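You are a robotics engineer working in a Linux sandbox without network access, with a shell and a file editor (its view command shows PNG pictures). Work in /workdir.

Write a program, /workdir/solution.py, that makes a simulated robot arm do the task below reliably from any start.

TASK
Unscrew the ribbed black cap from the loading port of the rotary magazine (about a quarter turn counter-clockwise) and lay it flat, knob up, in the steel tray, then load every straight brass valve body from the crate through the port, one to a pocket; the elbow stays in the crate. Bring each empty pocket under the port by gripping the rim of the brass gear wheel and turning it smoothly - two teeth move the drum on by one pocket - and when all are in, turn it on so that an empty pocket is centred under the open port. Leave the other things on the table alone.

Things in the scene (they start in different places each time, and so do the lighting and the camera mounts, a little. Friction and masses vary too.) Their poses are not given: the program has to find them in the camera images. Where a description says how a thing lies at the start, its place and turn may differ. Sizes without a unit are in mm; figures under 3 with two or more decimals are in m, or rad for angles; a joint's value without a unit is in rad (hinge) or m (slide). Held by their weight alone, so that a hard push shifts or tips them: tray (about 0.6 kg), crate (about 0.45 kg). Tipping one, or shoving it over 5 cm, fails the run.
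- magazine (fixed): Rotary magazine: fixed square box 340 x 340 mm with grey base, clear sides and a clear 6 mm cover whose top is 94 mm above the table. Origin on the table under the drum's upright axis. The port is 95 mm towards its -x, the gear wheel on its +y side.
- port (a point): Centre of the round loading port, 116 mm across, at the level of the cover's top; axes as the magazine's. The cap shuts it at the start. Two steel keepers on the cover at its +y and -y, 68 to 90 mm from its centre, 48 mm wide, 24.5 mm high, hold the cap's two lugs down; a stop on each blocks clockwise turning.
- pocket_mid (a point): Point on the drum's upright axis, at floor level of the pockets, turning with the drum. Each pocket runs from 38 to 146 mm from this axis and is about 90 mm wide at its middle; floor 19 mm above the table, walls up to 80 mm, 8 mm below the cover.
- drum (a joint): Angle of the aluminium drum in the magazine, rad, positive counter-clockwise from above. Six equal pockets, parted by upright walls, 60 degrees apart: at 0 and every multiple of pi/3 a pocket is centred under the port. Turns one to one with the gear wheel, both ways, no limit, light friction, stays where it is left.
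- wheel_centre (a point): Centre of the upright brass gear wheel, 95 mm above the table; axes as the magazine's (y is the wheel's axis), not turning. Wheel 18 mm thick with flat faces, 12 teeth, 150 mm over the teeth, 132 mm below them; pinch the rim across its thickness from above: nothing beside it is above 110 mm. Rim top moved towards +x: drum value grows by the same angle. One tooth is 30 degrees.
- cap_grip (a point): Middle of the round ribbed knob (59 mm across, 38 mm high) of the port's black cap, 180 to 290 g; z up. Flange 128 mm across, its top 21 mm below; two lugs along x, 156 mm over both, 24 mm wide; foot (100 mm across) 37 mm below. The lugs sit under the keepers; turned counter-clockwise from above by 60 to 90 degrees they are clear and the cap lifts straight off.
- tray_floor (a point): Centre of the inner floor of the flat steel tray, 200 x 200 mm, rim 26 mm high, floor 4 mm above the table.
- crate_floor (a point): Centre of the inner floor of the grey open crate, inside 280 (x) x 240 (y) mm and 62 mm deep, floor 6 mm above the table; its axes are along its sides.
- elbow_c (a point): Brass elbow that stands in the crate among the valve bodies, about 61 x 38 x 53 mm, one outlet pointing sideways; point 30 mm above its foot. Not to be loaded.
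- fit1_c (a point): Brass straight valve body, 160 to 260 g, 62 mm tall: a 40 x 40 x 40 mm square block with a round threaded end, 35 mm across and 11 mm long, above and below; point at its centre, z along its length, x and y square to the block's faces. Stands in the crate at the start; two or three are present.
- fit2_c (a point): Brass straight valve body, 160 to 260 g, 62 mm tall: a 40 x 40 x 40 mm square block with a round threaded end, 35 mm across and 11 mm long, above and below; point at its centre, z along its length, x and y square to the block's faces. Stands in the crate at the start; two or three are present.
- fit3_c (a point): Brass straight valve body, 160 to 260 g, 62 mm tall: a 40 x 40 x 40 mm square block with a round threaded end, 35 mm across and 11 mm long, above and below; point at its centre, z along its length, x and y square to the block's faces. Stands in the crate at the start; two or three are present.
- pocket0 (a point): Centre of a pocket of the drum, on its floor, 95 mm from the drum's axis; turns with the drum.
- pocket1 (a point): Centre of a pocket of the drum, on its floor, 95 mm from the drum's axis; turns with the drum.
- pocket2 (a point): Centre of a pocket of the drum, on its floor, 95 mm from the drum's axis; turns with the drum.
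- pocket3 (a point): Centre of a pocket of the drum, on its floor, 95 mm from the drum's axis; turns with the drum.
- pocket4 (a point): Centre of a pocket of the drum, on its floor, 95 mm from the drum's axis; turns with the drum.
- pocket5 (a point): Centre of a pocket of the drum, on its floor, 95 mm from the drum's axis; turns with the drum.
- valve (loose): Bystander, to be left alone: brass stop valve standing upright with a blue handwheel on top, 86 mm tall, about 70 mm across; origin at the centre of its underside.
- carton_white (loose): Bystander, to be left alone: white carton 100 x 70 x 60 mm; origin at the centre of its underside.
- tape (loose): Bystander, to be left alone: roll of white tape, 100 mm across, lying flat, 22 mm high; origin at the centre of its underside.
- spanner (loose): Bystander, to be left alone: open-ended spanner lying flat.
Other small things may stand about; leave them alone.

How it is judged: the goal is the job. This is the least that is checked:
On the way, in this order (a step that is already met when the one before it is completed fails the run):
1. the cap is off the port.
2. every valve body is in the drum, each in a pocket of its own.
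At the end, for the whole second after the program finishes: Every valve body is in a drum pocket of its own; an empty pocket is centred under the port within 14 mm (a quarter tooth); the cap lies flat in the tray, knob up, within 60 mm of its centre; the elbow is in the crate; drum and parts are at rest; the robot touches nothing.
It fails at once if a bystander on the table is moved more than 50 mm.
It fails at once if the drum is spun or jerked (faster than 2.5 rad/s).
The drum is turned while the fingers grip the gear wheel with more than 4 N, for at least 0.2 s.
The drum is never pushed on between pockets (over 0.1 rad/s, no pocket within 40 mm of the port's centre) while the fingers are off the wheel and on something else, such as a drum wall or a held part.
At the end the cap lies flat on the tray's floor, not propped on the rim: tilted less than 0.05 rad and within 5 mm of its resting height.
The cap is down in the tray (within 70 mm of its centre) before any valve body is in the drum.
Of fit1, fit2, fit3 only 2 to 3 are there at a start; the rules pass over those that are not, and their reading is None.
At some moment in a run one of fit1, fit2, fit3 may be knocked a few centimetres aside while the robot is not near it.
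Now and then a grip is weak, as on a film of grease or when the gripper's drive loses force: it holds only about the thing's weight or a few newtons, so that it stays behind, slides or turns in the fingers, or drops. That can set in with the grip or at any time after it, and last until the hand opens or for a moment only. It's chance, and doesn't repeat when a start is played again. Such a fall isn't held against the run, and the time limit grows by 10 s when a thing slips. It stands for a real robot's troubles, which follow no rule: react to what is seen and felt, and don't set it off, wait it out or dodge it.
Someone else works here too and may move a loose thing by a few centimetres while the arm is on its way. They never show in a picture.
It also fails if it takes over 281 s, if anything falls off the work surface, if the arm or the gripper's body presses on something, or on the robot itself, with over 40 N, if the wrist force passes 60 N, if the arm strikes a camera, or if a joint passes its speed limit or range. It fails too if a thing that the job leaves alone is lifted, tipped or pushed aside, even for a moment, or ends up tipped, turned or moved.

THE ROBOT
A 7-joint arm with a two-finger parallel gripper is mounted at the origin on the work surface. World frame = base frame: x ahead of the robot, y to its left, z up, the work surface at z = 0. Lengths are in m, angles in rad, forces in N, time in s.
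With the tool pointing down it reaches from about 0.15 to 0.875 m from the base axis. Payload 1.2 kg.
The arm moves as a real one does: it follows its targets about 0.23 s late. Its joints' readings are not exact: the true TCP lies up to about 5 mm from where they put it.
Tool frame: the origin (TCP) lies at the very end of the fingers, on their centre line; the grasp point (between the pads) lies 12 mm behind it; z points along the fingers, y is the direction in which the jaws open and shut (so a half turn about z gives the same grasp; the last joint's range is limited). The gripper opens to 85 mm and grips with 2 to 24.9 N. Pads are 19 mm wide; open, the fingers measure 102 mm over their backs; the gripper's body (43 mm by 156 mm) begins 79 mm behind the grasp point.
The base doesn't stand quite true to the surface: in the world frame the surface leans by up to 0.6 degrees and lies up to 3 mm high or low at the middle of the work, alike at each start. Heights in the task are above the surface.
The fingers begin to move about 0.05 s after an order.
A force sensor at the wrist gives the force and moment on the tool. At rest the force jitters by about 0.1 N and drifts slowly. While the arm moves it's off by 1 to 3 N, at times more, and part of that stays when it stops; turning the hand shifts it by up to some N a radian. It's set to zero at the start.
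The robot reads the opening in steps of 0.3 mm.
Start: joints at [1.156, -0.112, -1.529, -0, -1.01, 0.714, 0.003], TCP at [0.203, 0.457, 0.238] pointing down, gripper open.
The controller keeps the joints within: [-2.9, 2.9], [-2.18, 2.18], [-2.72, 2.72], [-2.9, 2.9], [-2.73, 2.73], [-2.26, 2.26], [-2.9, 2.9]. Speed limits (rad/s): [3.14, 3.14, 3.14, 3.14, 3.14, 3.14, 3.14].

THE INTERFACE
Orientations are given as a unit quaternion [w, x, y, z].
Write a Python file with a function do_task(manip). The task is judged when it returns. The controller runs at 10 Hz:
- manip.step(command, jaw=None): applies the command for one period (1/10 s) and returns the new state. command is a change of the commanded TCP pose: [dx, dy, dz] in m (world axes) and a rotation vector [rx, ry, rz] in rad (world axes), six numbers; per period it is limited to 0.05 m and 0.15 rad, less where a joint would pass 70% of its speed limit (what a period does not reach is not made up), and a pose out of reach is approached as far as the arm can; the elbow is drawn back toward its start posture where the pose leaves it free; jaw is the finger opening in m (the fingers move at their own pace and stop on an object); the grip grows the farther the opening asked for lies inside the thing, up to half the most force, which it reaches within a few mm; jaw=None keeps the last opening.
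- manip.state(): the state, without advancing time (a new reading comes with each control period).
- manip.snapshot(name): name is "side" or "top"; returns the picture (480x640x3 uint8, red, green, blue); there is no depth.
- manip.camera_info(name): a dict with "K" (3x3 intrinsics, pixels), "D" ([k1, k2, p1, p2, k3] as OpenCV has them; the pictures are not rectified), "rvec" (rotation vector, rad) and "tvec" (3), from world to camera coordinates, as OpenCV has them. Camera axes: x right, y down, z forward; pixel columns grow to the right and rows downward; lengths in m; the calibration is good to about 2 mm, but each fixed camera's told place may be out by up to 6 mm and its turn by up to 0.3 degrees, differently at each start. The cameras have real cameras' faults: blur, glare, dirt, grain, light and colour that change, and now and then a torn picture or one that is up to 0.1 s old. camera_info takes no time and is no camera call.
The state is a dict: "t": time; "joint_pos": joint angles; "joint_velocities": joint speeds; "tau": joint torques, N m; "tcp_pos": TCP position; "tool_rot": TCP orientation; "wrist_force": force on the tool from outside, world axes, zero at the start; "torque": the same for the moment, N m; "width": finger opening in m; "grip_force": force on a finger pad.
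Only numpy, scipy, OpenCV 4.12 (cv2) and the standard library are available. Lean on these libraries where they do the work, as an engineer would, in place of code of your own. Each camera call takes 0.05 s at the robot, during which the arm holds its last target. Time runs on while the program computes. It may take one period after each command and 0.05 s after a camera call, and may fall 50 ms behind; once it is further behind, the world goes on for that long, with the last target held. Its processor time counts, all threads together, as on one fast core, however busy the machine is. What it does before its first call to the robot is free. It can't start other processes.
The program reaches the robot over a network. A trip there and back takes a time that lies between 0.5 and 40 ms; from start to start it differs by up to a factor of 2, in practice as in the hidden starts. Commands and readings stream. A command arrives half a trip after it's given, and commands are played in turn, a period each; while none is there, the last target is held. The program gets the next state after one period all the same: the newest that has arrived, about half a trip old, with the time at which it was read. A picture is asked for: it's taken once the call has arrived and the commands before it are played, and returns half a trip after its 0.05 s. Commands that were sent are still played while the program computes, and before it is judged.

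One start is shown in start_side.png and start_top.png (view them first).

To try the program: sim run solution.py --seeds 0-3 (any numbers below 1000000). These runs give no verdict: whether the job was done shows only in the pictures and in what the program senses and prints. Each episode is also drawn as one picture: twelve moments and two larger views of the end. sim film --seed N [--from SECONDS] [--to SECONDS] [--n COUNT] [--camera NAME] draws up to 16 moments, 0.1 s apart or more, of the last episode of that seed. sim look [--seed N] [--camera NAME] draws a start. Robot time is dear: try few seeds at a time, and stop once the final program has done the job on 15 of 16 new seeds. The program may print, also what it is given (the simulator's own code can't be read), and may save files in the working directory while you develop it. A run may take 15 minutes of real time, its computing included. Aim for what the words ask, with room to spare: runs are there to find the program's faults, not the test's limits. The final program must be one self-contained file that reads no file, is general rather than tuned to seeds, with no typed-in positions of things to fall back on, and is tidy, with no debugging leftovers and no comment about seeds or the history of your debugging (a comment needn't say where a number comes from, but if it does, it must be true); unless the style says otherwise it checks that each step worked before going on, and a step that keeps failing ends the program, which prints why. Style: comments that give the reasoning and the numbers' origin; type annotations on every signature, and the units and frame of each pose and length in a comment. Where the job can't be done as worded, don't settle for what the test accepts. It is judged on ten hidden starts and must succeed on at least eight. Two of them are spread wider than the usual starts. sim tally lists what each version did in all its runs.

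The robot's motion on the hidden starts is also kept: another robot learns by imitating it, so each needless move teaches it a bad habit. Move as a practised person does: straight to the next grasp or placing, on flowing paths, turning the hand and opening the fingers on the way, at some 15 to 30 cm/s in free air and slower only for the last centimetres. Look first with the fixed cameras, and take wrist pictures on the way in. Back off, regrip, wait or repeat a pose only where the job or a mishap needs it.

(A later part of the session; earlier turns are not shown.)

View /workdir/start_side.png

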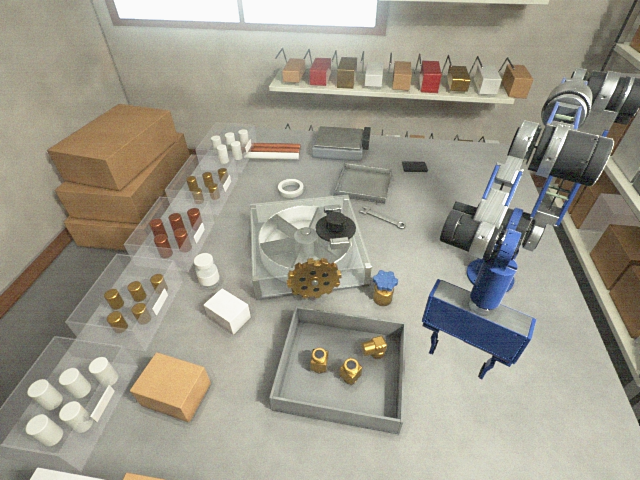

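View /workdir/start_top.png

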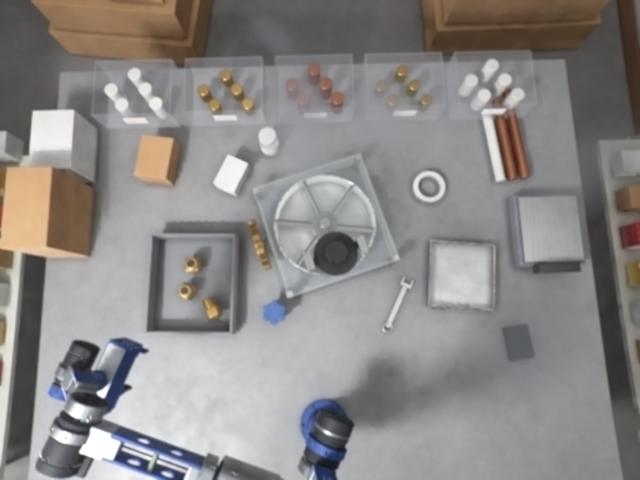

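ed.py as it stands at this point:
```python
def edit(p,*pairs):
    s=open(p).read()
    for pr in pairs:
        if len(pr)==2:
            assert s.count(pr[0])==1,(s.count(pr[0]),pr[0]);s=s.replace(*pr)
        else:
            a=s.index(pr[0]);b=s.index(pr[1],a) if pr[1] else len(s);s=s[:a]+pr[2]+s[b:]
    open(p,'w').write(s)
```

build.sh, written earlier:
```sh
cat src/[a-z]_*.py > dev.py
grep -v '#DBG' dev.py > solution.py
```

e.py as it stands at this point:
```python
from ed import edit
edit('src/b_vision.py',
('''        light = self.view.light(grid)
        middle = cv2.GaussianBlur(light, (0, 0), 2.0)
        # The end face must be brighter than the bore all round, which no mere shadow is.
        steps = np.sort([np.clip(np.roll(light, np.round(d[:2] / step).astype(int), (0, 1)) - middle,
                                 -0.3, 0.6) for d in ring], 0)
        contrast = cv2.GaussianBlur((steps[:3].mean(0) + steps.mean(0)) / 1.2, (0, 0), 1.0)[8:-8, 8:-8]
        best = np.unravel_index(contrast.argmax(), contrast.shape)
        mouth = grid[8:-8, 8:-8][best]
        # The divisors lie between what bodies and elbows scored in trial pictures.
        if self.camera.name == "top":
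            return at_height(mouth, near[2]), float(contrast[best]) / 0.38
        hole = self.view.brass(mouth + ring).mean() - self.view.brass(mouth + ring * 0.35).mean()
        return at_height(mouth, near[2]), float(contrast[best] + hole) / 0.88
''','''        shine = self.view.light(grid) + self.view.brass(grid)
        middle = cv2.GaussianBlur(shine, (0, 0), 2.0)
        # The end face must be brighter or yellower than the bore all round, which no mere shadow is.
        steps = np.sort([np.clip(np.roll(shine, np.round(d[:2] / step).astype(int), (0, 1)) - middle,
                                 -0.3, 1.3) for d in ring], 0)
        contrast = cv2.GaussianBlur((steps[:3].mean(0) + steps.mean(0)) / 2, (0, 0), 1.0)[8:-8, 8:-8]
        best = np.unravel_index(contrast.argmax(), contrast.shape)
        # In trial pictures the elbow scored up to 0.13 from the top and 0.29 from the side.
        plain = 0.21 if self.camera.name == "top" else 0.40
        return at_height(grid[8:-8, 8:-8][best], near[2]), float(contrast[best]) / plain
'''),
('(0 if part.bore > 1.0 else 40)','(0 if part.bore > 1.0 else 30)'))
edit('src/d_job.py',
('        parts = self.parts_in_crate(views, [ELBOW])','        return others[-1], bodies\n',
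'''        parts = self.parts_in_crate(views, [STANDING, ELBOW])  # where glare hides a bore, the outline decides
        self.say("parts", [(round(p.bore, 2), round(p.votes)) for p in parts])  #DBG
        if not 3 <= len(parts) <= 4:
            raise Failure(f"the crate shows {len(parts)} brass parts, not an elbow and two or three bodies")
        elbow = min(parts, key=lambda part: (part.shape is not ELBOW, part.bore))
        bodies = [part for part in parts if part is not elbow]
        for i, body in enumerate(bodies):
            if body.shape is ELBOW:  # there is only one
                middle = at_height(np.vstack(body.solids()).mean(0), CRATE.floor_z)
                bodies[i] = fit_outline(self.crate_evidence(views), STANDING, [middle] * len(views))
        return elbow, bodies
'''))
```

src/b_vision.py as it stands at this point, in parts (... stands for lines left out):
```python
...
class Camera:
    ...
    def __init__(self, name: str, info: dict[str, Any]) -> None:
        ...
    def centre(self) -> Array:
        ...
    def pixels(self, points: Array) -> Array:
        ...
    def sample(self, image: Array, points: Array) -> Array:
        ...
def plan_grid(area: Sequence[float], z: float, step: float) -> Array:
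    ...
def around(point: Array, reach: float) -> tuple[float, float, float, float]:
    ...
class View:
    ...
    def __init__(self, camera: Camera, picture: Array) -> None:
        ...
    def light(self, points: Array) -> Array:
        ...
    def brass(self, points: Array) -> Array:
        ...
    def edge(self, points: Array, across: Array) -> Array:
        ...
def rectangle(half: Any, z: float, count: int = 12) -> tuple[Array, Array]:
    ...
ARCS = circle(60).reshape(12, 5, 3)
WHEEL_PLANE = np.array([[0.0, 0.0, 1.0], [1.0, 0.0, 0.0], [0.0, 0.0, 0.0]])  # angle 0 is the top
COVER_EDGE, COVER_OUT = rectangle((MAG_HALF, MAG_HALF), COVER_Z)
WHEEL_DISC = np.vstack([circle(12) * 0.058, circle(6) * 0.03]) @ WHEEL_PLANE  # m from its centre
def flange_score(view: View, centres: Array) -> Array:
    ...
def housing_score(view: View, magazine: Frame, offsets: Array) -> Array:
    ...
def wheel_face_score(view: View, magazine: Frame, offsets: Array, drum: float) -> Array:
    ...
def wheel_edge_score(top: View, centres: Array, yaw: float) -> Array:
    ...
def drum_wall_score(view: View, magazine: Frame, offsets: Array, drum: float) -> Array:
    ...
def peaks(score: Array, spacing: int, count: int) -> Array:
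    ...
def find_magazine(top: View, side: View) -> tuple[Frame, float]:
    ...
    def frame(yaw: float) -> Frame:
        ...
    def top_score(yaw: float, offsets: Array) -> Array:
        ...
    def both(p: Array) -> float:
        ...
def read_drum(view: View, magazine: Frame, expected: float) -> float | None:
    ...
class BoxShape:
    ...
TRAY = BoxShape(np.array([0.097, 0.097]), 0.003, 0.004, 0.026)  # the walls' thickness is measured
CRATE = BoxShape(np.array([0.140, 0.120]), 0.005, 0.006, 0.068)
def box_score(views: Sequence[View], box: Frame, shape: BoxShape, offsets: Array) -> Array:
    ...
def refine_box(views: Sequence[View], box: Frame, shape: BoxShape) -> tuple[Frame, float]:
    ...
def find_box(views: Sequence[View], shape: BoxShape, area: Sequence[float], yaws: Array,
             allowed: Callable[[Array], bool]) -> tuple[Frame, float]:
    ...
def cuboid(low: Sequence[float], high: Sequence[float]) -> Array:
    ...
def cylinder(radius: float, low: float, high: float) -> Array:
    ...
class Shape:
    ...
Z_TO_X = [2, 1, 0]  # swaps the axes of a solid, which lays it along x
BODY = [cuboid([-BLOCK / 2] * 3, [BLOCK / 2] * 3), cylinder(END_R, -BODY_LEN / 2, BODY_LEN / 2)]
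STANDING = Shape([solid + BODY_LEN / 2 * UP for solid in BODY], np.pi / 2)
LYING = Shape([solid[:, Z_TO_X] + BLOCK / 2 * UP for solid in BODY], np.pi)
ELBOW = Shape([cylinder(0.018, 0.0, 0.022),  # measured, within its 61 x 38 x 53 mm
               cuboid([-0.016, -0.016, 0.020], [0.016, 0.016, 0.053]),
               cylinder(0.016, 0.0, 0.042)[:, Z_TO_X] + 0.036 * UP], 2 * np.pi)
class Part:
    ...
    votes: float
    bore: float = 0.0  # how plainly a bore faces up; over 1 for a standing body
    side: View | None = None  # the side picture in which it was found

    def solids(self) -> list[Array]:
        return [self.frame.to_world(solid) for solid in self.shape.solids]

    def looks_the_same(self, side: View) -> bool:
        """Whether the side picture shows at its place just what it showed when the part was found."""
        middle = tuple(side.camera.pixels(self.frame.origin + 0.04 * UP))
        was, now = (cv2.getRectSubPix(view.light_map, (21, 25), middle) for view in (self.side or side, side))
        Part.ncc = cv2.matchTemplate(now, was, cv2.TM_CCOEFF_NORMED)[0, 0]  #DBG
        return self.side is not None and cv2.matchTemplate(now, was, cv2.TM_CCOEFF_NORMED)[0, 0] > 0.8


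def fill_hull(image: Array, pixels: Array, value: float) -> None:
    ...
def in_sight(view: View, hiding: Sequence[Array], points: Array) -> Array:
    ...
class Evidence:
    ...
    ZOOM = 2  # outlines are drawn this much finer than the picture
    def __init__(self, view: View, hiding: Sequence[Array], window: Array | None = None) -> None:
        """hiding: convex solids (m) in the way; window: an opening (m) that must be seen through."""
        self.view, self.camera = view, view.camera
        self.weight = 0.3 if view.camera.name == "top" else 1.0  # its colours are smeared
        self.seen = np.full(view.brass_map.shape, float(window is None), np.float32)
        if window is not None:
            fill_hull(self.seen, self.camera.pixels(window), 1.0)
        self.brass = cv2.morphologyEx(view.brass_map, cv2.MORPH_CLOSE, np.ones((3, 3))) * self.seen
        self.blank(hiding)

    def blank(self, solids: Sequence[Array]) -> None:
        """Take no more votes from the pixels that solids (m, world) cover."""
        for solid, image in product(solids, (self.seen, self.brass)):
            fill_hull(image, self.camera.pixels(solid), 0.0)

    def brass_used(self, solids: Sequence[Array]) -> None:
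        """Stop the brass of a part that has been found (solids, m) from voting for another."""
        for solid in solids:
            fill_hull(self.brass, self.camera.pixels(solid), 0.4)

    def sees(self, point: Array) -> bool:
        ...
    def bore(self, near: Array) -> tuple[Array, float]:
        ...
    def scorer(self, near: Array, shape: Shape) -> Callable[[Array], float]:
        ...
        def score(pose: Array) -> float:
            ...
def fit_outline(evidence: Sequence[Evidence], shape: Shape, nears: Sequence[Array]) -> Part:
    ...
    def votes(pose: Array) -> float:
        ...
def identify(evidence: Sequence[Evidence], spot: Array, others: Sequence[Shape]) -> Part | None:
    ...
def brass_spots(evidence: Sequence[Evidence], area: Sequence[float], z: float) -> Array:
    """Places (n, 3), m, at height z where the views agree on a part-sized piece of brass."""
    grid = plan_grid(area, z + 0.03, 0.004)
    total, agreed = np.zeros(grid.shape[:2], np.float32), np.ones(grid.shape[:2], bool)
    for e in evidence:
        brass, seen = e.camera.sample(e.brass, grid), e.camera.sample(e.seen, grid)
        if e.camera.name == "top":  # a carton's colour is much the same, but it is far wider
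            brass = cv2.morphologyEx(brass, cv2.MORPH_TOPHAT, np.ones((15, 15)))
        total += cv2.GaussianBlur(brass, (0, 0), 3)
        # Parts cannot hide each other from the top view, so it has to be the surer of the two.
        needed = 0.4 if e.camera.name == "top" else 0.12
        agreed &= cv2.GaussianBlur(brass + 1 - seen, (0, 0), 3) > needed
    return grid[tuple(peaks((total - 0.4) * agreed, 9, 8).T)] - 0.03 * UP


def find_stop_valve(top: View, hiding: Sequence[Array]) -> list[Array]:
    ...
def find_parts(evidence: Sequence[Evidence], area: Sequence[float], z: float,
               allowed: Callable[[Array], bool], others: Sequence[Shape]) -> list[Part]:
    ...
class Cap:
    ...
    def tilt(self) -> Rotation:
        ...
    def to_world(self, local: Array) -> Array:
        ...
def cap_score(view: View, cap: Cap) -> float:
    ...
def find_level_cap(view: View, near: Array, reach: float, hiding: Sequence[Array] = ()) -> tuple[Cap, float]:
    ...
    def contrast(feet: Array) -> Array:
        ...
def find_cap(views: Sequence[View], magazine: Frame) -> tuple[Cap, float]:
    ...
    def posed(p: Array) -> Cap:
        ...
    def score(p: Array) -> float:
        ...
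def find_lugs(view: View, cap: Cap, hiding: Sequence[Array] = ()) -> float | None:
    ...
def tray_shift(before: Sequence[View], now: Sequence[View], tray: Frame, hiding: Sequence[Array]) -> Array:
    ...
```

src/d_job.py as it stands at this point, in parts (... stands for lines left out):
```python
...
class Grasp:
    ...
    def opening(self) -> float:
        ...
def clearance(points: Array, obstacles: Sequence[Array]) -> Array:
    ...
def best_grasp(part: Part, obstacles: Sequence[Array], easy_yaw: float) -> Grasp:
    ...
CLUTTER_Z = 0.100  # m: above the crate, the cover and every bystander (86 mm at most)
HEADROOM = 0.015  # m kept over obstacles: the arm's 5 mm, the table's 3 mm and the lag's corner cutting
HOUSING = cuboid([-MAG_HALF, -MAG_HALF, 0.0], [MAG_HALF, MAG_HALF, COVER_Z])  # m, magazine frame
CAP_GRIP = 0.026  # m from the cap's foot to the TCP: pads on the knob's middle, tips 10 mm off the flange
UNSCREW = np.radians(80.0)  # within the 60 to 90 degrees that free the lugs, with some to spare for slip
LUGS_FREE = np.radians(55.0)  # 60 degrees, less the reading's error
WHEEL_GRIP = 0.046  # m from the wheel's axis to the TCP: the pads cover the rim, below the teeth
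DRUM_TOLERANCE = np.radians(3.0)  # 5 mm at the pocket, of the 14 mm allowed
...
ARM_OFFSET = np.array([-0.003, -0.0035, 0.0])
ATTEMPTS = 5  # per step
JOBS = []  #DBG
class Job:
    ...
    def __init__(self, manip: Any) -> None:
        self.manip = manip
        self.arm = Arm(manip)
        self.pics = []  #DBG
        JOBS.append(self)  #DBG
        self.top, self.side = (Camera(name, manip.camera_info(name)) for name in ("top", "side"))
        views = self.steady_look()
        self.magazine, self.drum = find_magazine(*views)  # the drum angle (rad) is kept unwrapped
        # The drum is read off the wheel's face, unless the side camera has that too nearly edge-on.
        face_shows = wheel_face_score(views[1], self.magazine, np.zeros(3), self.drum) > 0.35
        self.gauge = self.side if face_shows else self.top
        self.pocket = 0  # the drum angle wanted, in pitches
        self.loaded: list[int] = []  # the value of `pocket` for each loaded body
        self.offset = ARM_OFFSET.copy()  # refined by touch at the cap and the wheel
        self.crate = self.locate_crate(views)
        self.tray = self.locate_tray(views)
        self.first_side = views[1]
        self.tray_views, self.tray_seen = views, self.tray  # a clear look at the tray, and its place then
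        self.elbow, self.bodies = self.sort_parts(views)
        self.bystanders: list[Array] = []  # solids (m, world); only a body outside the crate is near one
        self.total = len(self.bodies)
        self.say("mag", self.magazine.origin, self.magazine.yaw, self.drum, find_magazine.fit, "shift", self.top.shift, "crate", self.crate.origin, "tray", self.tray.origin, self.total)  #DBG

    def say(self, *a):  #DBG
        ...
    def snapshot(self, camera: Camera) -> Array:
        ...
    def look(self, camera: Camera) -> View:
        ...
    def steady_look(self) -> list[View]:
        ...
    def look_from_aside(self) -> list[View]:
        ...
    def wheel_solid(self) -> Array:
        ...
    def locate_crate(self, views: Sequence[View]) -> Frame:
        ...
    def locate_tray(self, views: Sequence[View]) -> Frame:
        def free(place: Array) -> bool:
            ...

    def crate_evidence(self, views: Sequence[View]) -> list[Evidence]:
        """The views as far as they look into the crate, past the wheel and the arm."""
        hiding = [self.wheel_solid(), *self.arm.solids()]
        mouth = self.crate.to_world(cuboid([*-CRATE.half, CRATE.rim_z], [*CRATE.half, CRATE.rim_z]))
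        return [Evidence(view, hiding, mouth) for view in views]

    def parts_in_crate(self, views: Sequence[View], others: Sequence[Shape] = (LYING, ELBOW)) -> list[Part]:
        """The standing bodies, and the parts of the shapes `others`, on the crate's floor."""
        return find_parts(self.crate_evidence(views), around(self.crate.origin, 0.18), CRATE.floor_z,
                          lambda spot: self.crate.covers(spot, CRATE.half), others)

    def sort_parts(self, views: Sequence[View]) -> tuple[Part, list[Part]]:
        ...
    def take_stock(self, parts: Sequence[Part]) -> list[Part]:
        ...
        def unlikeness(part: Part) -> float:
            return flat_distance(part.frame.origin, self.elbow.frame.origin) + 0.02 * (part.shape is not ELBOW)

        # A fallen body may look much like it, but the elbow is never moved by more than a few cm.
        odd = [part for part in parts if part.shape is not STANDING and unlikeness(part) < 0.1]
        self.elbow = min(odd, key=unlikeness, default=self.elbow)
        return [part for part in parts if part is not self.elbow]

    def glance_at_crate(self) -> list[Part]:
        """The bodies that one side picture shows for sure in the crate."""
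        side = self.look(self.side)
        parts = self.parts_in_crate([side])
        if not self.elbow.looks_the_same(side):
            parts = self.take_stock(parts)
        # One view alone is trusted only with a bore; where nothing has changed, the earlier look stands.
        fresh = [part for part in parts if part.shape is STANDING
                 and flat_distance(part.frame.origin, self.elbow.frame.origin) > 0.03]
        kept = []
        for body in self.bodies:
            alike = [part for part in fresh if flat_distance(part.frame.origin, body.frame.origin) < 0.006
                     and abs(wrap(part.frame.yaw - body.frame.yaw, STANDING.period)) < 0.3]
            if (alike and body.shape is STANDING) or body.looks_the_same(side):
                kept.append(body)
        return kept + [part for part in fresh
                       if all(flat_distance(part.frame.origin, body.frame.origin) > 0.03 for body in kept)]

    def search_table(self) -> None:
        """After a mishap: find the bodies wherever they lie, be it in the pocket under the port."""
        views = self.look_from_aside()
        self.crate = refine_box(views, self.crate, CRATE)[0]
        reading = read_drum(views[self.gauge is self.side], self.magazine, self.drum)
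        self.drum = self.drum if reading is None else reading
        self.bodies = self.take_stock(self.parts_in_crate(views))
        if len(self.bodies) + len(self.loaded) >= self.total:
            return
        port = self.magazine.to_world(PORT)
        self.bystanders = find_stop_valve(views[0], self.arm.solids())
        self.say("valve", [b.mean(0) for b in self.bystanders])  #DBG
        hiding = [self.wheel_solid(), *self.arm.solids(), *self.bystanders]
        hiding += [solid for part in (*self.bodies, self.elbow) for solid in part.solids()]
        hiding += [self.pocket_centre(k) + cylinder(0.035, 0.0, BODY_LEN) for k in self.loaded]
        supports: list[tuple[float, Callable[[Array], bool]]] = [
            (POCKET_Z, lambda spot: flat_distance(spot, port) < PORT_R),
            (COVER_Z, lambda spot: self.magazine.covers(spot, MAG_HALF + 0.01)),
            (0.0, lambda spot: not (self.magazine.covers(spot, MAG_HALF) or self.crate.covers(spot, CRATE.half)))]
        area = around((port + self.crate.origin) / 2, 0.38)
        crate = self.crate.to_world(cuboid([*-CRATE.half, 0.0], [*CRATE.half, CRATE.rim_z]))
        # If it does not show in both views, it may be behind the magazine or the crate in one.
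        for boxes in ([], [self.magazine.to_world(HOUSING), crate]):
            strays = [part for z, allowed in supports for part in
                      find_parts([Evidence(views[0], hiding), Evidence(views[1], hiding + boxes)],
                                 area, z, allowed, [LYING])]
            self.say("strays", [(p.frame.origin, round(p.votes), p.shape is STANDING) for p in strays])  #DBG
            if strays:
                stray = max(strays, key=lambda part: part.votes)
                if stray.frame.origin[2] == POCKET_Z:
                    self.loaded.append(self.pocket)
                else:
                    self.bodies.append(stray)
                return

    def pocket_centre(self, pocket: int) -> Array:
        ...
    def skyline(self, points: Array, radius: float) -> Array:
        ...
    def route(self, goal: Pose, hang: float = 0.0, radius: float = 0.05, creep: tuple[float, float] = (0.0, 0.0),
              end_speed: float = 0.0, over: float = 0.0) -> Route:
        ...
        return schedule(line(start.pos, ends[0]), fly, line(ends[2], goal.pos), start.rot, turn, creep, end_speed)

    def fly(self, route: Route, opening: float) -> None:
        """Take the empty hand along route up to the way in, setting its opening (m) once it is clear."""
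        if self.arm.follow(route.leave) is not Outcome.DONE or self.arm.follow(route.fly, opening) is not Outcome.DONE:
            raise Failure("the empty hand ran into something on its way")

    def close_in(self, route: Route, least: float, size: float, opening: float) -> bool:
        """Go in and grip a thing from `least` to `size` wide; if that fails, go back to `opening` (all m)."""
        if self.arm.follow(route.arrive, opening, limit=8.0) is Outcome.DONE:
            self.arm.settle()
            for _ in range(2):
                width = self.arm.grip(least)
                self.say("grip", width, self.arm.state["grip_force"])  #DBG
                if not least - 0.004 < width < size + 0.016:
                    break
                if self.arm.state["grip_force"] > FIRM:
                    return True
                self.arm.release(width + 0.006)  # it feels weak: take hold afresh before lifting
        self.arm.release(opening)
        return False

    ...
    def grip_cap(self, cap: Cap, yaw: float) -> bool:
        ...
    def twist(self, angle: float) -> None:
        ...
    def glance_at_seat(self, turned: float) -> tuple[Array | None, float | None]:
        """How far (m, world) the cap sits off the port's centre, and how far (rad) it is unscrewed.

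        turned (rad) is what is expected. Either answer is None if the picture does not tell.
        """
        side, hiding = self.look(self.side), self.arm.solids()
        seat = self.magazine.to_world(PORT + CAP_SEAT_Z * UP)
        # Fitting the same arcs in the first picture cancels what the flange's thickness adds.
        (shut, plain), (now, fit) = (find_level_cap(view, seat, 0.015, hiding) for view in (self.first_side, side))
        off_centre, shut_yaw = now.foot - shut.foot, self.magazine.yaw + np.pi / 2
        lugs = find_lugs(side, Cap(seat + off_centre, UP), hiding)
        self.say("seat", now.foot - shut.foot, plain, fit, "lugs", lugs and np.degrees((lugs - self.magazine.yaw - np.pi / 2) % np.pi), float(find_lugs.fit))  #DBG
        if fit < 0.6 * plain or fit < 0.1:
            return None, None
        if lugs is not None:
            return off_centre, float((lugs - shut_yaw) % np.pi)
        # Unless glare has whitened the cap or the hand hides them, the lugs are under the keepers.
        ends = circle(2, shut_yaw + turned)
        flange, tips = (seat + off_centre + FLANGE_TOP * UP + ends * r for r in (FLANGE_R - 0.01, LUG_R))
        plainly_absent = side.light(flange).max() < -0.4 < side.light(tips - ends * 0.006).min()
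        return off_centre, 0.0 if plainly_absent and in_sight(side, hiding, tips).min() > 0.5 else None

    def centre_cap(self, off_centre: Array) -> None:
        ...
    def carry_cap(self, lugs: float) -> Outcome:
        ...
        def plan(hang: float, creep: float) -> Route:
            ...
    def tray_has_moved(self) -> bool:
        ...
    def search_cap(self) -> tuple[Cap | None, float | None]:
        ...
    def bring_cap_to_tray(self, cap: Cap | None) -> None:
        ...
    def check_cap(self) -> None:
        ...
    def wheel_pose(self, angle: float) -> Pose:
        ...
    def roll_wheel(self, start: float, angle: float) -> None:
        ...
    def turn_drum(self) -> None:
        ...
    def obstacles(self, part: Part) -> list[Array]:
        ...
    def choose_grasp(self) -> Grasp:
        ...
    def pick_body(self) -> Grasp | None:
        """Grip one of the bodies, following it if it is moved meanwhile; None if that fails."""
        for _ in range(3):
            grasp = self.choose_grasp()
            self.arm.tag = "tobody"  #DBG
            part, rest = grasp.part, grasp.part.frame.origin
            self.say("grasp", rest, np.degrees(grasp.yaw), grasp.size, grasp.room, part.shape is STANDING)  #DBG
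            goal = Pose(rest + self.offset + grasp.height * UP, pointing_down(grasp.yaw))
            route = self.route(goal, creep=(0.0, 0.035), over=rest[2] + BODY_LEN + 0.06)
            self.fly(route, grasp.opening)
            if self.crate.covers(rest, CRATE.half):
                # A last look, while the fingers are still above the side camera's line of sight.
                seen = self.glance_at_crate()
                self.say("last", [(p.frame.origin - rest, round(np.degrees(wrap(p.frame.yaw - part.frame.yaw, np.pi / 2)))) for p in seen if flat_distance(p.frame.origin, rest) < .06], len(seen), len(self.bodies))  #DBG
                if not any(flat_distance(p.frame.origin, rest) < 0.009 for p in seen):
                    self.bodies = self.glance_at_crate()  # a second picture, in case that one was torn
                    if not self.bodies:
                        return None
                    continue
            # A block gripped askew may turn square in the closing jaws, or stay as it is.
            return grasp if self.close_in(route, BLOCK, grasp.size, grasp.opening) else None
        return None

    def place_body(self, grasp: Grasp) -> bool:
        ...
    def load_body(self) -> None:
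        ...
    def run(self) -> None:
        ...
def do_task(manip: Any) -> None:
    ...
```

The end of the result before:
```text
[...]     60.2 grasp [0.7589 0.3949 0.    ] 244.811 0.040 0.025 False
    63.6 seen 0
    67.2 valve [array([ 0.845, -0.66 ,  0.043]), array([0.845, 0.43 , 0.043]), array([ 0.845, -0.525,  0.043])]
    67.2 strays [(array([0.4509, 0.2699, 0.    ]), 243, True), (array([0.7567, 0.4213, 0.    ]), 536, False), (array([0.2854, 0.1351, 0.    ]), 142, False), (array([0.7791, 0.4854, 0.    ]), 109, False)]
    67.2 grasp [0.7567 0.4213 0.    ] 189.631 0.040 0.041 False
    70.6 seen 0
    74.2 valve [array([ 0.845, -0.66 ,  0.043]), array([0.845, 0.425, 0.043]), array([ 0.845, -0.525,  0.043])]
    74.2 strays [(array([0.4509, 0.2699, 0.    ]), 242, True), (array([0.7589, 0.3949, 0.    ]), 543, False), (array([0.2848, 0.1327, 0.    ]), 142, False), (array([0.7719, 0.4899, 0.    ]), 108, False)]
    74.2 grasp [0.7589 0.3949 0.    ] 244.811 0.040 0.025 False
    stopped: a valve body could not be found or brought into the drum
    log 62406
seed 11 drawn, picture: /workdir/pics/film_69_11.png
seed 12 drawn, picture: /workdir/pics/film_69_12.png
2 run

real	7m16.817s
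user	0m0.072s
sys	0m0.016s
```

```bash
cd /workdir && cat sp.py t10.py | head -50; python3 - <<'E'
import pickle,cv2,numpy as np
rows=[]
for n,ts in(('3f037',(23,39,45.5)),('62406',(24.6,38,46))):
    log,pics,info=pickle.load(open(f'logs/{n}.pkl','rb'))
    r=[]
    for t in ts:
        p=min([p for p in pics if p[1]=='side'],key=lambda p:abs(p[2]['t']-t));r.append(p[3][190:440,190:490])
    p=min([p for p in pics if p[1]=='top'],key=lambda p:abs(p[2]['t']-t));r.append(p[3][130:380,110:410])
    rows.append(np.hstack(r))
cv2.imwrite('pics/z1.png',cv2.resize(np.vstack(rows),None,fx=1.5,fy=1.5,interpolation=cv2.INTER_CUBIC)[...,::-1])
E
```

View /workdir/pics/z1.png

```text
import pickle,sys,numpy as np,cv2
from dev import *
ims=[]
for a in sys.argv[1:]:
    n,ts=a.split(':');log,pics,info=pickle.load(open(f'logs/{n}.pkl','rb'))
    for t in ts.split(','):
        cam='top' if t[-1]=='t' else 'side';t=float(t.rstrip('t'))
        p=min((p for p in pics if p[1]==cam),key=lambda p:abs(p[2]['t']-t))
        u=Camera(cam,info[cam]).pixels(p[2]['tcp_pos'])
        im=cv2.resize(cv2.getRectSubPix(p[3],(100,100),tuple(u.round())),None,fx=4,fy=4,interpolation=cv2.INTER_CUBIC)
        cv2.circle(im,tuple(((u-u.round())*4+200).astype(int)),2,(255,0,0),-1);cv2.putText(im,'%s %.1f'%(n,p[2]['t']),(5,15),0,.5,(255,0,0));ims.append(im)
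while len(ims)%4: ims.append(ims[0]*0)
cv2.imwrite('pics/z1.png',np.vstack([np.hstack(ims[i:i+4]) for i in range(0,len(ims),4)])[...,::-1])
from dev import *
import pickle,sys
class M:
    def __init__(s,st): s.st=st
    def state(s): return s.st
def load(n):
    log,pics,info=pickle.load(open(f'logs/{n}.pkl','rb'))
    class MM:
        k=0
        def state(s): return s.st
        def camera_info(s,c): return info[c]
        def snapshot(s,c):
            p=s.q.pop(0);assert p[1]==c,(p[1],c);s.st=p[2];return p[3]
    m=MM();m.q=list(pics);m.st=pics[0][2];j=Job(m);return j,m,pics
if __name__=='__main__':
  for n in sys.argv[1:]:
    j,m,pics=load(n)
    for p in pics:
        if p[0] in('twist','totray') and p[1]=='side':
            m.q=[p];j.glance_at_seat()
```

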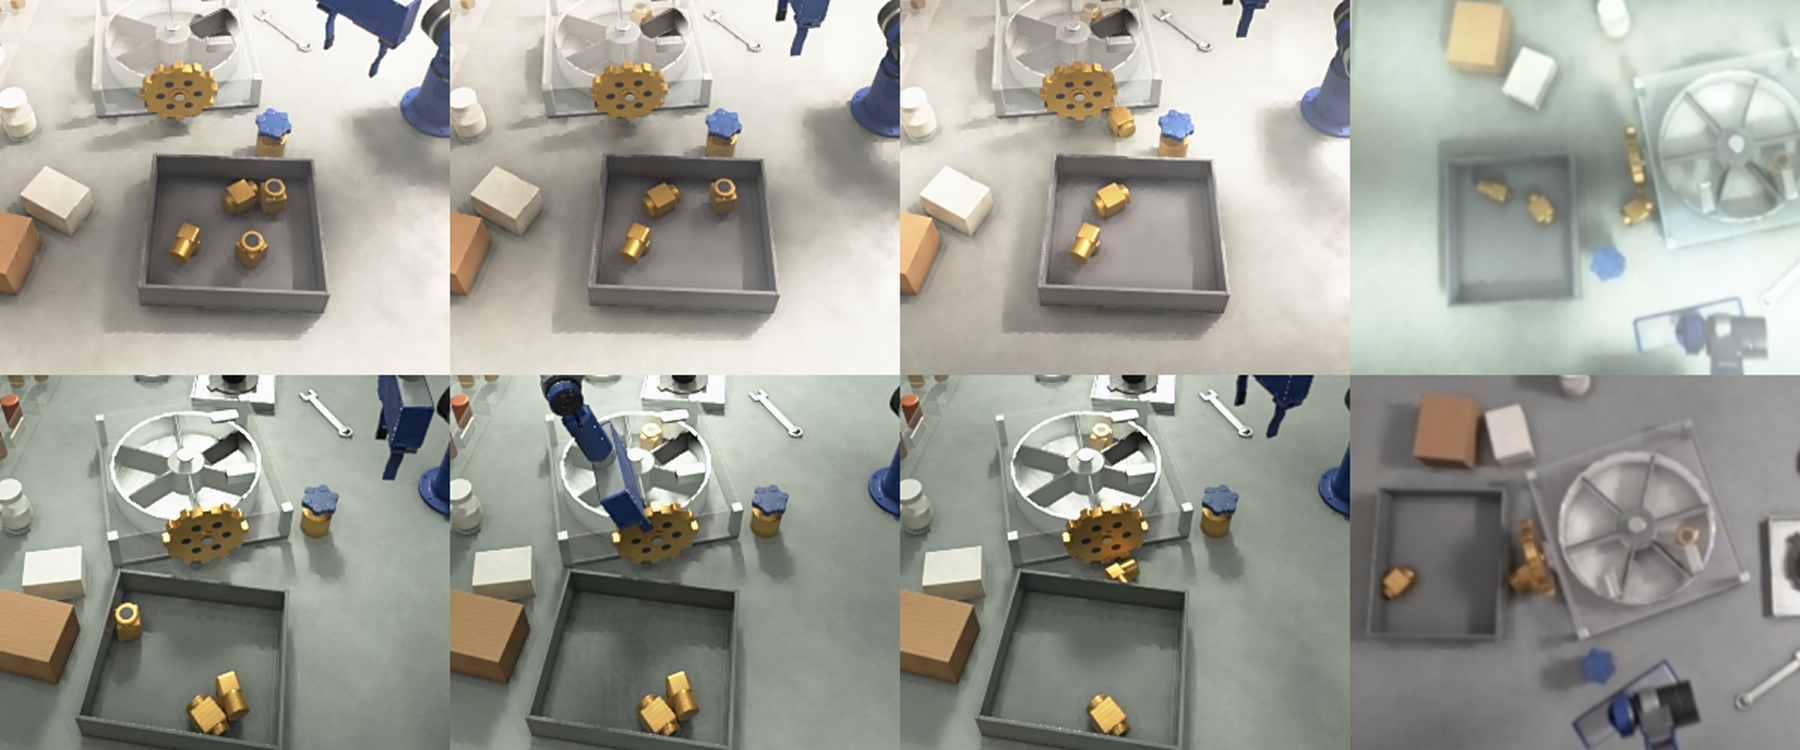

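```bash
cd /workdir && cat > t16.py <<'E'
from t10 import *
import dev
for n,ts in (('3f037',(23,39,45.5)),('62406',(24.6,46))):
    j,m,pics=load(n);print('elbow',j.elbow.frame,[b.frame.origin for b in j.bodies])
    for t in ts:
        q=[p for p in pics if p[0]=='aside' and abs(p[2]['t']-t)<1];m.q=q[:6];v=j.steady_look()
        ev=j.crate_evidence(v)
        for s in brass_spots(ev,around(j.crate.origin,.18),CRATE.floor_z):
            fs=[fit_outline(ev,sh,[s]*2) for sh in (STANDING,ELBOW,LYING)]
            print(t,s.round(3),[round(e.bore(s)[1],2) for e in ev],[(round(f.votes),f.frame.origin[:2].round(3),round(f.frame.yaw,2)) for f in fs])
        print([(p.frame.origin.round(3),'SEL'[[STANDING,ELBOW,LYING].index(p.shape) if 0 else [p.shape is x for x in (STANDING,ELBOW,LYING)].index(True)],round(p.votes)) for p in j.parts_in_crate(v)])
    log=pickle.load(open(f'logs/{n}.pkl','rb'))[0]
    print(sorted(set(round(l[4]['width'],4) for l in log if l[0]=='toport' and l[4]['grip_force']>11)))
E
python3 t16.py
```

```text
0.3 cratefit 0.796
0.3 trayfit 0.624
0.3 parts [(0.35, 385), (2.56, 292), (2.55, 267), (2.67, 307)]
0.3 mag [ 0.5642 -0.1151  0.    ] 0.199 -0.291 6.815 shift [-0.0071  0.002   0.    ] crate [0.4036 0.3302 0.    ] tray [ 0.5307 -0.4214  0.    ] 3
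elbow Frame(origin=array([0.4764, 0.3574, 0.006 ]), yaw=1.24150165399015) [array([0.4301, 0.2965, 0.006 ]), array([0.3476, 0.2606, 0.006 ]), array([0.3717, 0.3644, 0.006 ])]
23 [0.388 0.258 0.006] [0.54, 0.52] [(392, array([0.391, 0.265]), 0.95), (435, array([0.395, 0.266]), 3.44), (464, array([0.391, 0.259]), 0.6)]
23 [0.344 0.262 0.006] [0.75, 2.5] [(337, array([0.338, 0.259]), 0.52), (386, array([0.335, 0.257]), 0.15), (351, array([0.349, 0.256]), 2.75)]
23 [0.48  0.362 0.006] [0.01, 0.28] [(337, array([0.479, 0.365]), 1.51), (391, array([0.477, 0.357]), 1.26), (335, array([0.481, 0.362]), 1.36)]
23 [0.372 0.37  0.006] [0.85, 2.67] [(303, array([0.371, 0.365]), 0.87), (233, array([0.368, 0.36 ]), 1.02), (222, array([0.37 , 0.362]), 1.22)]
[(array([0.391, 0.259, 0.006]), 'L', 464), (array([0.336, 0.258, 0.006]), 'S', 303), (array([0.477, 0.357, 0.006]), 'E', 391), (array([0.372, 0.365, 0.006]), 'S', 305)]
39 [0.444 0.274 0.006] [0.21, 0.5] [(379, array([0.443, 0.277]), 0.96), (390, array([0.436, 0.271]), 0.74), (424, array([0.445, 0.273]), 0.66)]
39 [0.48  0.362 0.006] [-0.08, 0.41] [(334, array([0.479, 0.365]), 1.51), (391, array([0.477, 0.357]), 1.27), (335, array([0.48 , 0.362]), 1.38)]
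39 [0.336 0.262 0.006] [0.77, 2.48] [(287, array([0.334, 0.26 ]), 0.13), (234, array([0.336, 0.251]), 1.75), (234, array([0.334, 0.254]), 1.62)]
[(array([0.445, 0.273, 0.006]), 'L', 424), (array([0.477, 0.357, 0.006]), 'E', 391), (array([0.337, 0.259, 0.006]), 'S', 287)]
45.5 [0.444 0.274 0.006] [0.11, 0.55] [(385, array([0.443, 0.278]), 0.97), (397, array([0.436, 0.271]), 0.73), (435, array([0.444, 0.272]), 0.65)]
45.5 [0.48  0.362 0.006] [-0.08, 0.39] [(322, array([0.479, 0.365]), 1.53), (379, array([0.476, 0.357]), 1.26), (322, array([0.48 , 0.362]), 1.38)]
[(array([0.444, 0.272, 0.006]), 'L', 435), (array([0.476, 0.357, 0.006]), 'E', 379)]
[0.0406]
0.3 cratefit 0.924
0.3 cratefit 0.358
0.3 trayfit 0.830
0.3 parts [(0.29, 522), (2.74, 353), (2.84, 359)]
0.3 mag [0.5484 0.0605 0.    ] 0.337 -0.371 7.048 shift [-0.0004  0.0014  0.    ] crate [0.4754 0.444  0.    ] tray [ 0.4836 -0.3079  0.    ] 2
elbow Frame(origin=array([0.4184, 0.487 , 0.006 ]), yaw=1.9188989942057872) [array([0.5413, 0.3875, 0.006 ]), array([0.4958, 0.486 , 0.006 ])]
24.6 [0.591 0.408 0.006] [1.84, 2.87] [(352, array([0.593, 0.399]), 0.55), (315, array([0.595, 0.39 ]), 1.8), (327, array([0.595, 0.396]), 1.95)]
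24.6 [0.415 0.48  0.006] [0.47, 0.29] [(515, array([0.413, 0.502]), 0.04), (613, array([0.411, 0.502]), 0.73), (647, array([0.417, 0.505]), 1.24)]
24.6 [0.435 0.544 0.006] [0.36, 0.57] [(578, array([0.431, 0.527]), 0.98), (653, array([0.413, 0.509]), 6.96), (761, array([0.425, 0.513]), 0.71)]
[(array([0.593, 0.398, 0.006]), 'S', 355), (array([0.417, 0.505, 0.006]), 'L', 647), (array([0.437, 0.55 , 0.006]), 'E', 292)]
46 [0.443 0.528 0.006] [0.32, 0.4] [(518, array([0.441, 0.531]), 0.6), (547, array([0.449, 0.525]), 2.52), (566, array([0.44 , 0.531]), 2.35)]
[(array([0.44 , 0.531, 0.006]), 'L', 566)]
[0.0375, 0.0401, 0.0408]
```

```bash
cd /workdir && cat > e.py <<'E'
from ed import edit
edit('src/b_vision.py',
('''    def looks_the_same(self''','''    @property
    def middle(self) -> Array:
        """The middle of its footprint (m, world)."""
        return at_height(np.vstack(self.solids()).mean(0), self.frame.origin[2])

    def still_there(self, side: View) -> bool:
        """Whether its outline is as full of brass as when it was found, whatever lies against it now."""
        inner = np.vstack([0.75 * solid + 0.25 * solid.mean(0) for solid in self.solids()])
        return self.side is not None and side.brass(inner).mean() > 0.9 * self.side.brass(inner).mean()

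    def looks_the_same(self'''),
('''        Part.ncc = cv2.matchTemplate(now, was, cv2.TM_CCOEFF_NORMED)[0, 0]  #DBG
''',''),
('''        if e.camera.name == "top":  # a carton's colour is much the same, but it is far wider
            brass = cv2.morphologyEx(brass, cv2.MORPH_TOPHAT, np.ones((15, 15)))
''',''),
('''            fill_hull(self.seen, self.camera.pixels(window), 1.0)
        self.brass = cv2.morphologyEx(view.brass_map, cv2.MORPH_CLOSE, np.ones((3, 3))) * self.seen
''','''            fill_hull(self.seen, self.camera.pixels(window), 1.0)
        self.brass = cv2.morphologyEx(view.brass_map, cv2.MORPH_CLOSE, np.ones((3, 3))) * self.seen
        if window is None and view.camera.name == "top":
            # A carton's colour is much the same, but it is wider: a part is under 20 pixels across.
            wide = cv2.morphologyEx(self.brass, cv2.MORPH_OPEN, np.ones((27, 27)))
            self.brass *= 1 - cv2.dilate(wide, np.ones((19, 19)))
'''),
('''    def brass_used(self''','''    def only_new(self, before: View) -> None:
        """Drop the brass that an earlier view from the same camera showed already."""
        self.brass *= 1 - cv2.dilate(before.brass_map, np.ones((3, 3)))

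    def brass_used(self'''),
('(0 if part.bore > 1.0 else 30)','(0 if part.bore > 1.0 else 45)'))
edit('src/d_job.py',
('        self.first_side = views[1]\n','        self.first_views = views\n'),
('(self.first_side, side)','(self.first_views[1], side)'),
('    def parts_in_crate(','    def glance_at_crate','''    def parts_in_crate(self, evidence: Sequence[Evidence], others: Sequence[Shape]) -> list[Part]:
        """The standing bodies, and the parts of the shapes `others`, on the crate's floor."""
        return find_parts(evidence, around(self.crate.origin, 0.18), CRATE.floor_z,
                          lambda spot: self.crate.covers(spot, CRATE.half), others)

    def refit(self, part: Part, shape: Shape, views: Sequence[View]) -> Part:
        """There is only one elbow: another part that was taken for one is fitted as `shape`."""
        if part.shape is not ELBOW:
            return part
        return fit_outline(self.crate_evidence(views), shape, [part.middle] * len(views))

    def sort_parts(self, views: Sequence[View]) -> tuple[Part, list[Part]]:
        """The elbow and the bodies at the start, when all the bodies stand."""
        parts = self.parts_in_crate(self.crate_evidence(views), [STANDING, ELBOW])
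        self.say("parts", [(round(p.bore, 2), round(p.votes)) for p in parts])  #DBG
        if not 3 <= len(parts) <= 4:
            raise Failure(f"the crate shows {len(parts)} brass parts, not an elbow and two or three bodies")
        elbow = min(parts, key=lambda part: (part.shape is not ELBOW, part.bore))
        return elbow, [self.refit(part, STANDING, views) for part in parts if part is not elbow]

    def bodies_in_crate(self, views: Sequence[View]) -> list[Part]:
        """The bodies, standing or fallen, that the views (the side view last) show in the crate."""
        evidence = self.crate_evidence(views)
        if self.elbow.still_there(views[-1]) or self.elbow.looks_the_same(views[-1]):
            for e in evidence:  # so that a body that has rolled against it is not merged with it
                e.brass_used(self.elbow.solids())
            return [part for part in self.parts_in_crate(evidence, [LYING])
                    if flat_distance(part.middle, self.elbow.middle) > 0.025]

        def unlikeness(part: Part) -> float:
            return flat_distance(part.middle, self.elbow.middle) + 0.04 * (part.shape is not ELBOW)

        # A fallen body may look much like it, but the elbow is never moved by more than a few cm.
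        parts = self.parts_in_crate(evidence, [LYING, ELBOW])
        odd = [part for part in parts if part.shape is not STANDING and unlikeness(part) < 0.11]
        self.elbow = min(odd, key=unlikeness, default=self.elbow)
        return [self.refit(part, LYING, views) for part in parts if part is not self.elbow]

'''),
('''        parts = self.parts_in_crate([side])
''','''        kept = []''','''        # One view alone is trusted only with a bore; where nothing has changed, the earlier look stands.
        fresh = [part for part in self.bodies_in_crate([side]) if part.shape is STANDING]
'''),
('self.take_stock(self.parts_in_crate(views))','self.bodies_in_crate(views)'),
('''            strays = [part for z, allowed in supports''','''            self.say("strays"''','''            strays = []
            for z, allowed in supports:
                evidence = [Evidence(views[0], hiding), Evidence(views[1], hiding + boxes)]
                evidence[0].only_new(self.first_views[0])  # what lay there from the start is a bystander
                strays += find_parts(evidence, area, z, allowed, [LYING])
'''),
('''    def close_in(self, route: Route, least: float, size: float, opening: float) -> bool:''','''    def close_in(self, route: Route, least: float, size: float, opening: float) -> bool:'''),
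('''            return grasp if self.close_in(route, BLOCK, grasp.size, grasp.opening) else None
''','''            if not self.close_in(route, BLOCK, grasp.size, grasp.opening):
                return None
            if part.shape is LYING and self.arm.width < BLOCK - 0.0012:  # 38 mm wide: it is the elbow
                self.arm.release(grasp.opening)
                self.elbow = part
                return None
            return grasp
'''))
E
python3 e.py; sh build.sh
cat > t16.py <<'E'
from t10 import *
import dev
nm=lambda p:(p.frame.origin.round(3),'SEL'[[p.shape is x for x in (STANDING,ELBOW,LYING)].index(True)],round(p.frame.yaw,2),round(p.votes))
for n,ts in (('3f037',(23,39,45.5)),('62406',(24.6,46))):
    j,m,pics=load(n);j.first=j.elbow
    for t in ts:
        q=[p for p in pics if p[0]=='aside' and abs(p[2]['t']-t)<1];m.q=q[:6];v=j.steady_look()
        j.look_from_aside=lambda:v
        if t>30: j.loaded=[0];j.pocket=1;j.drum=PITCH
        print(t,j.elbow.still_there(v[1]));j.search_table()
        print([nm(p) for p in j.bodies],nm(j.elbow))
        if j.bodies: g=j.choose_grasp();print(nm(g.part),g.yaw,g.size,g.room)
E
python3 t16.py;  python3 t12.py | sed 's/mag.*crate//' | cut -c1-200 | awk '{print $1,$2,$3,$4,$5,$6,$7,$8,$9,$NF}' | column -c 200
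```

```text
0.3 cratefit 0.458
0.3 cratefit 0.796
0.3 trayfit 0.624
0.3 parts [(0.35, 385), (2.56, 292), (2.55, 267), (2.67, 307)]
0.3 mag [ 0.5642 -0.1151  0.    ] 0.199 -0.291 6.815 shift [-0.0071  0.002   0.    ] crate [0.4036 0.3302 0.    ] tray [ 0.5307 -0.4214  0.    ] 3
23 True
[(array([0.391, 0.259, 0.006]), 'L', 0.6, 464), (array([0.336, 0.258, 0.006]), 'S', 0.14, 303), (array([0.372, 0.365, 0.006]), 'S', 0.9, 305)] (array([0.476, 0.357, 0.006]), 'E', 1.24, 385)
(array([0.372, 0.365, 0.006]), 'S', 0.9, 305) 4.042956928184315 0.04 0.045270360509000636
39 True
[(array([0.445, 0.273, 0.006]), 'L', 0.66, 424), (array([0.337, 0.259, 0.006]), 'S', 0.17, 287)] (array([0.476, 0.357, 0.006]), 'E', 1.24, 385)
(array([0.445, 0.273, 0.006]), 'L', 0.66, 424) 3.8065097344603633 0.04 0.029127870860023747
45.5 True
45.5 valve [array([0.34 , 0.135, 0.043]), array([ 0.845, -0.67 ,  0.043]), array([0.845, 0.485, 0.043])]
45.5 strays [(array([0.4412, 0.0823, 0.    ]), 317, False), (array([0.8166, 0.4111, 0.    ]), 612, False)]
[(array([0.444, 0.272, 0.006]), 'L', 0.65, 435), (array([0.817, 0.411, 0.   ]), 'L', 1.45, 612)] (array([0.476, 0.357, 0.006]), 'E', 1.24, 385)
(array([0.817, 0.411, 0.   ]), 'L', 1.45, 612) 4.596236405815096 0.04 0.028205913979979902
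0.3 cratefit 0.531
0.3 cratefit 0.924
0.3 trayfit 0.830
0.3 parts [(0.29, 522), (2.74, 353), (2.84, 359)]
0.3 mag [0.5484 0.0605 0.    ] 0.337 -0.371 7.048 shift [-0.0004  0.0014  0.    ] crate [0.4754 0.444  0.    ] tray [ 0.4836 -0.3079  0.    ] 2
24.6 True
[(array([0.44 , 0.532, 0.006]), 'L', 2.19, 512), (array([0.593, 0.398, 0.006]), 'S', 0.34, 356)] (array([0.418, 0.487, 0.006]), 'E', 1.92, 522)
(array([0.593, 0.398, 0.006]), 'S', 0.34, 356) 3.48484497845286 0.04 0.006711735101510907
46 False
46.1 valve [array([ 0.845, -0.66 ,  0.043]), array([0.845, 0.425, 0.043]), array([ 0.845, -0.525,  0.043])]
46.1 strays [(array([0.4513, 0.2691, 0.    ]), 232, True), (array([0.2848, 0.1327, 0.    ]), 143, False), (array([0.7588, 0.4052, 0.    ]), 544, False)]
[(array([0.759, 0.405, 0.   ]), 'L', 1.23, 544)] (array([0.439, 0.531, 0.006]), 'L', 2.36, 571)
(array([0.759, 0.405, 0.   ]), 'L', 1.23, 544) 4.3735988264292995 0.04 0.018163510544984773
bash: column: command not found
```

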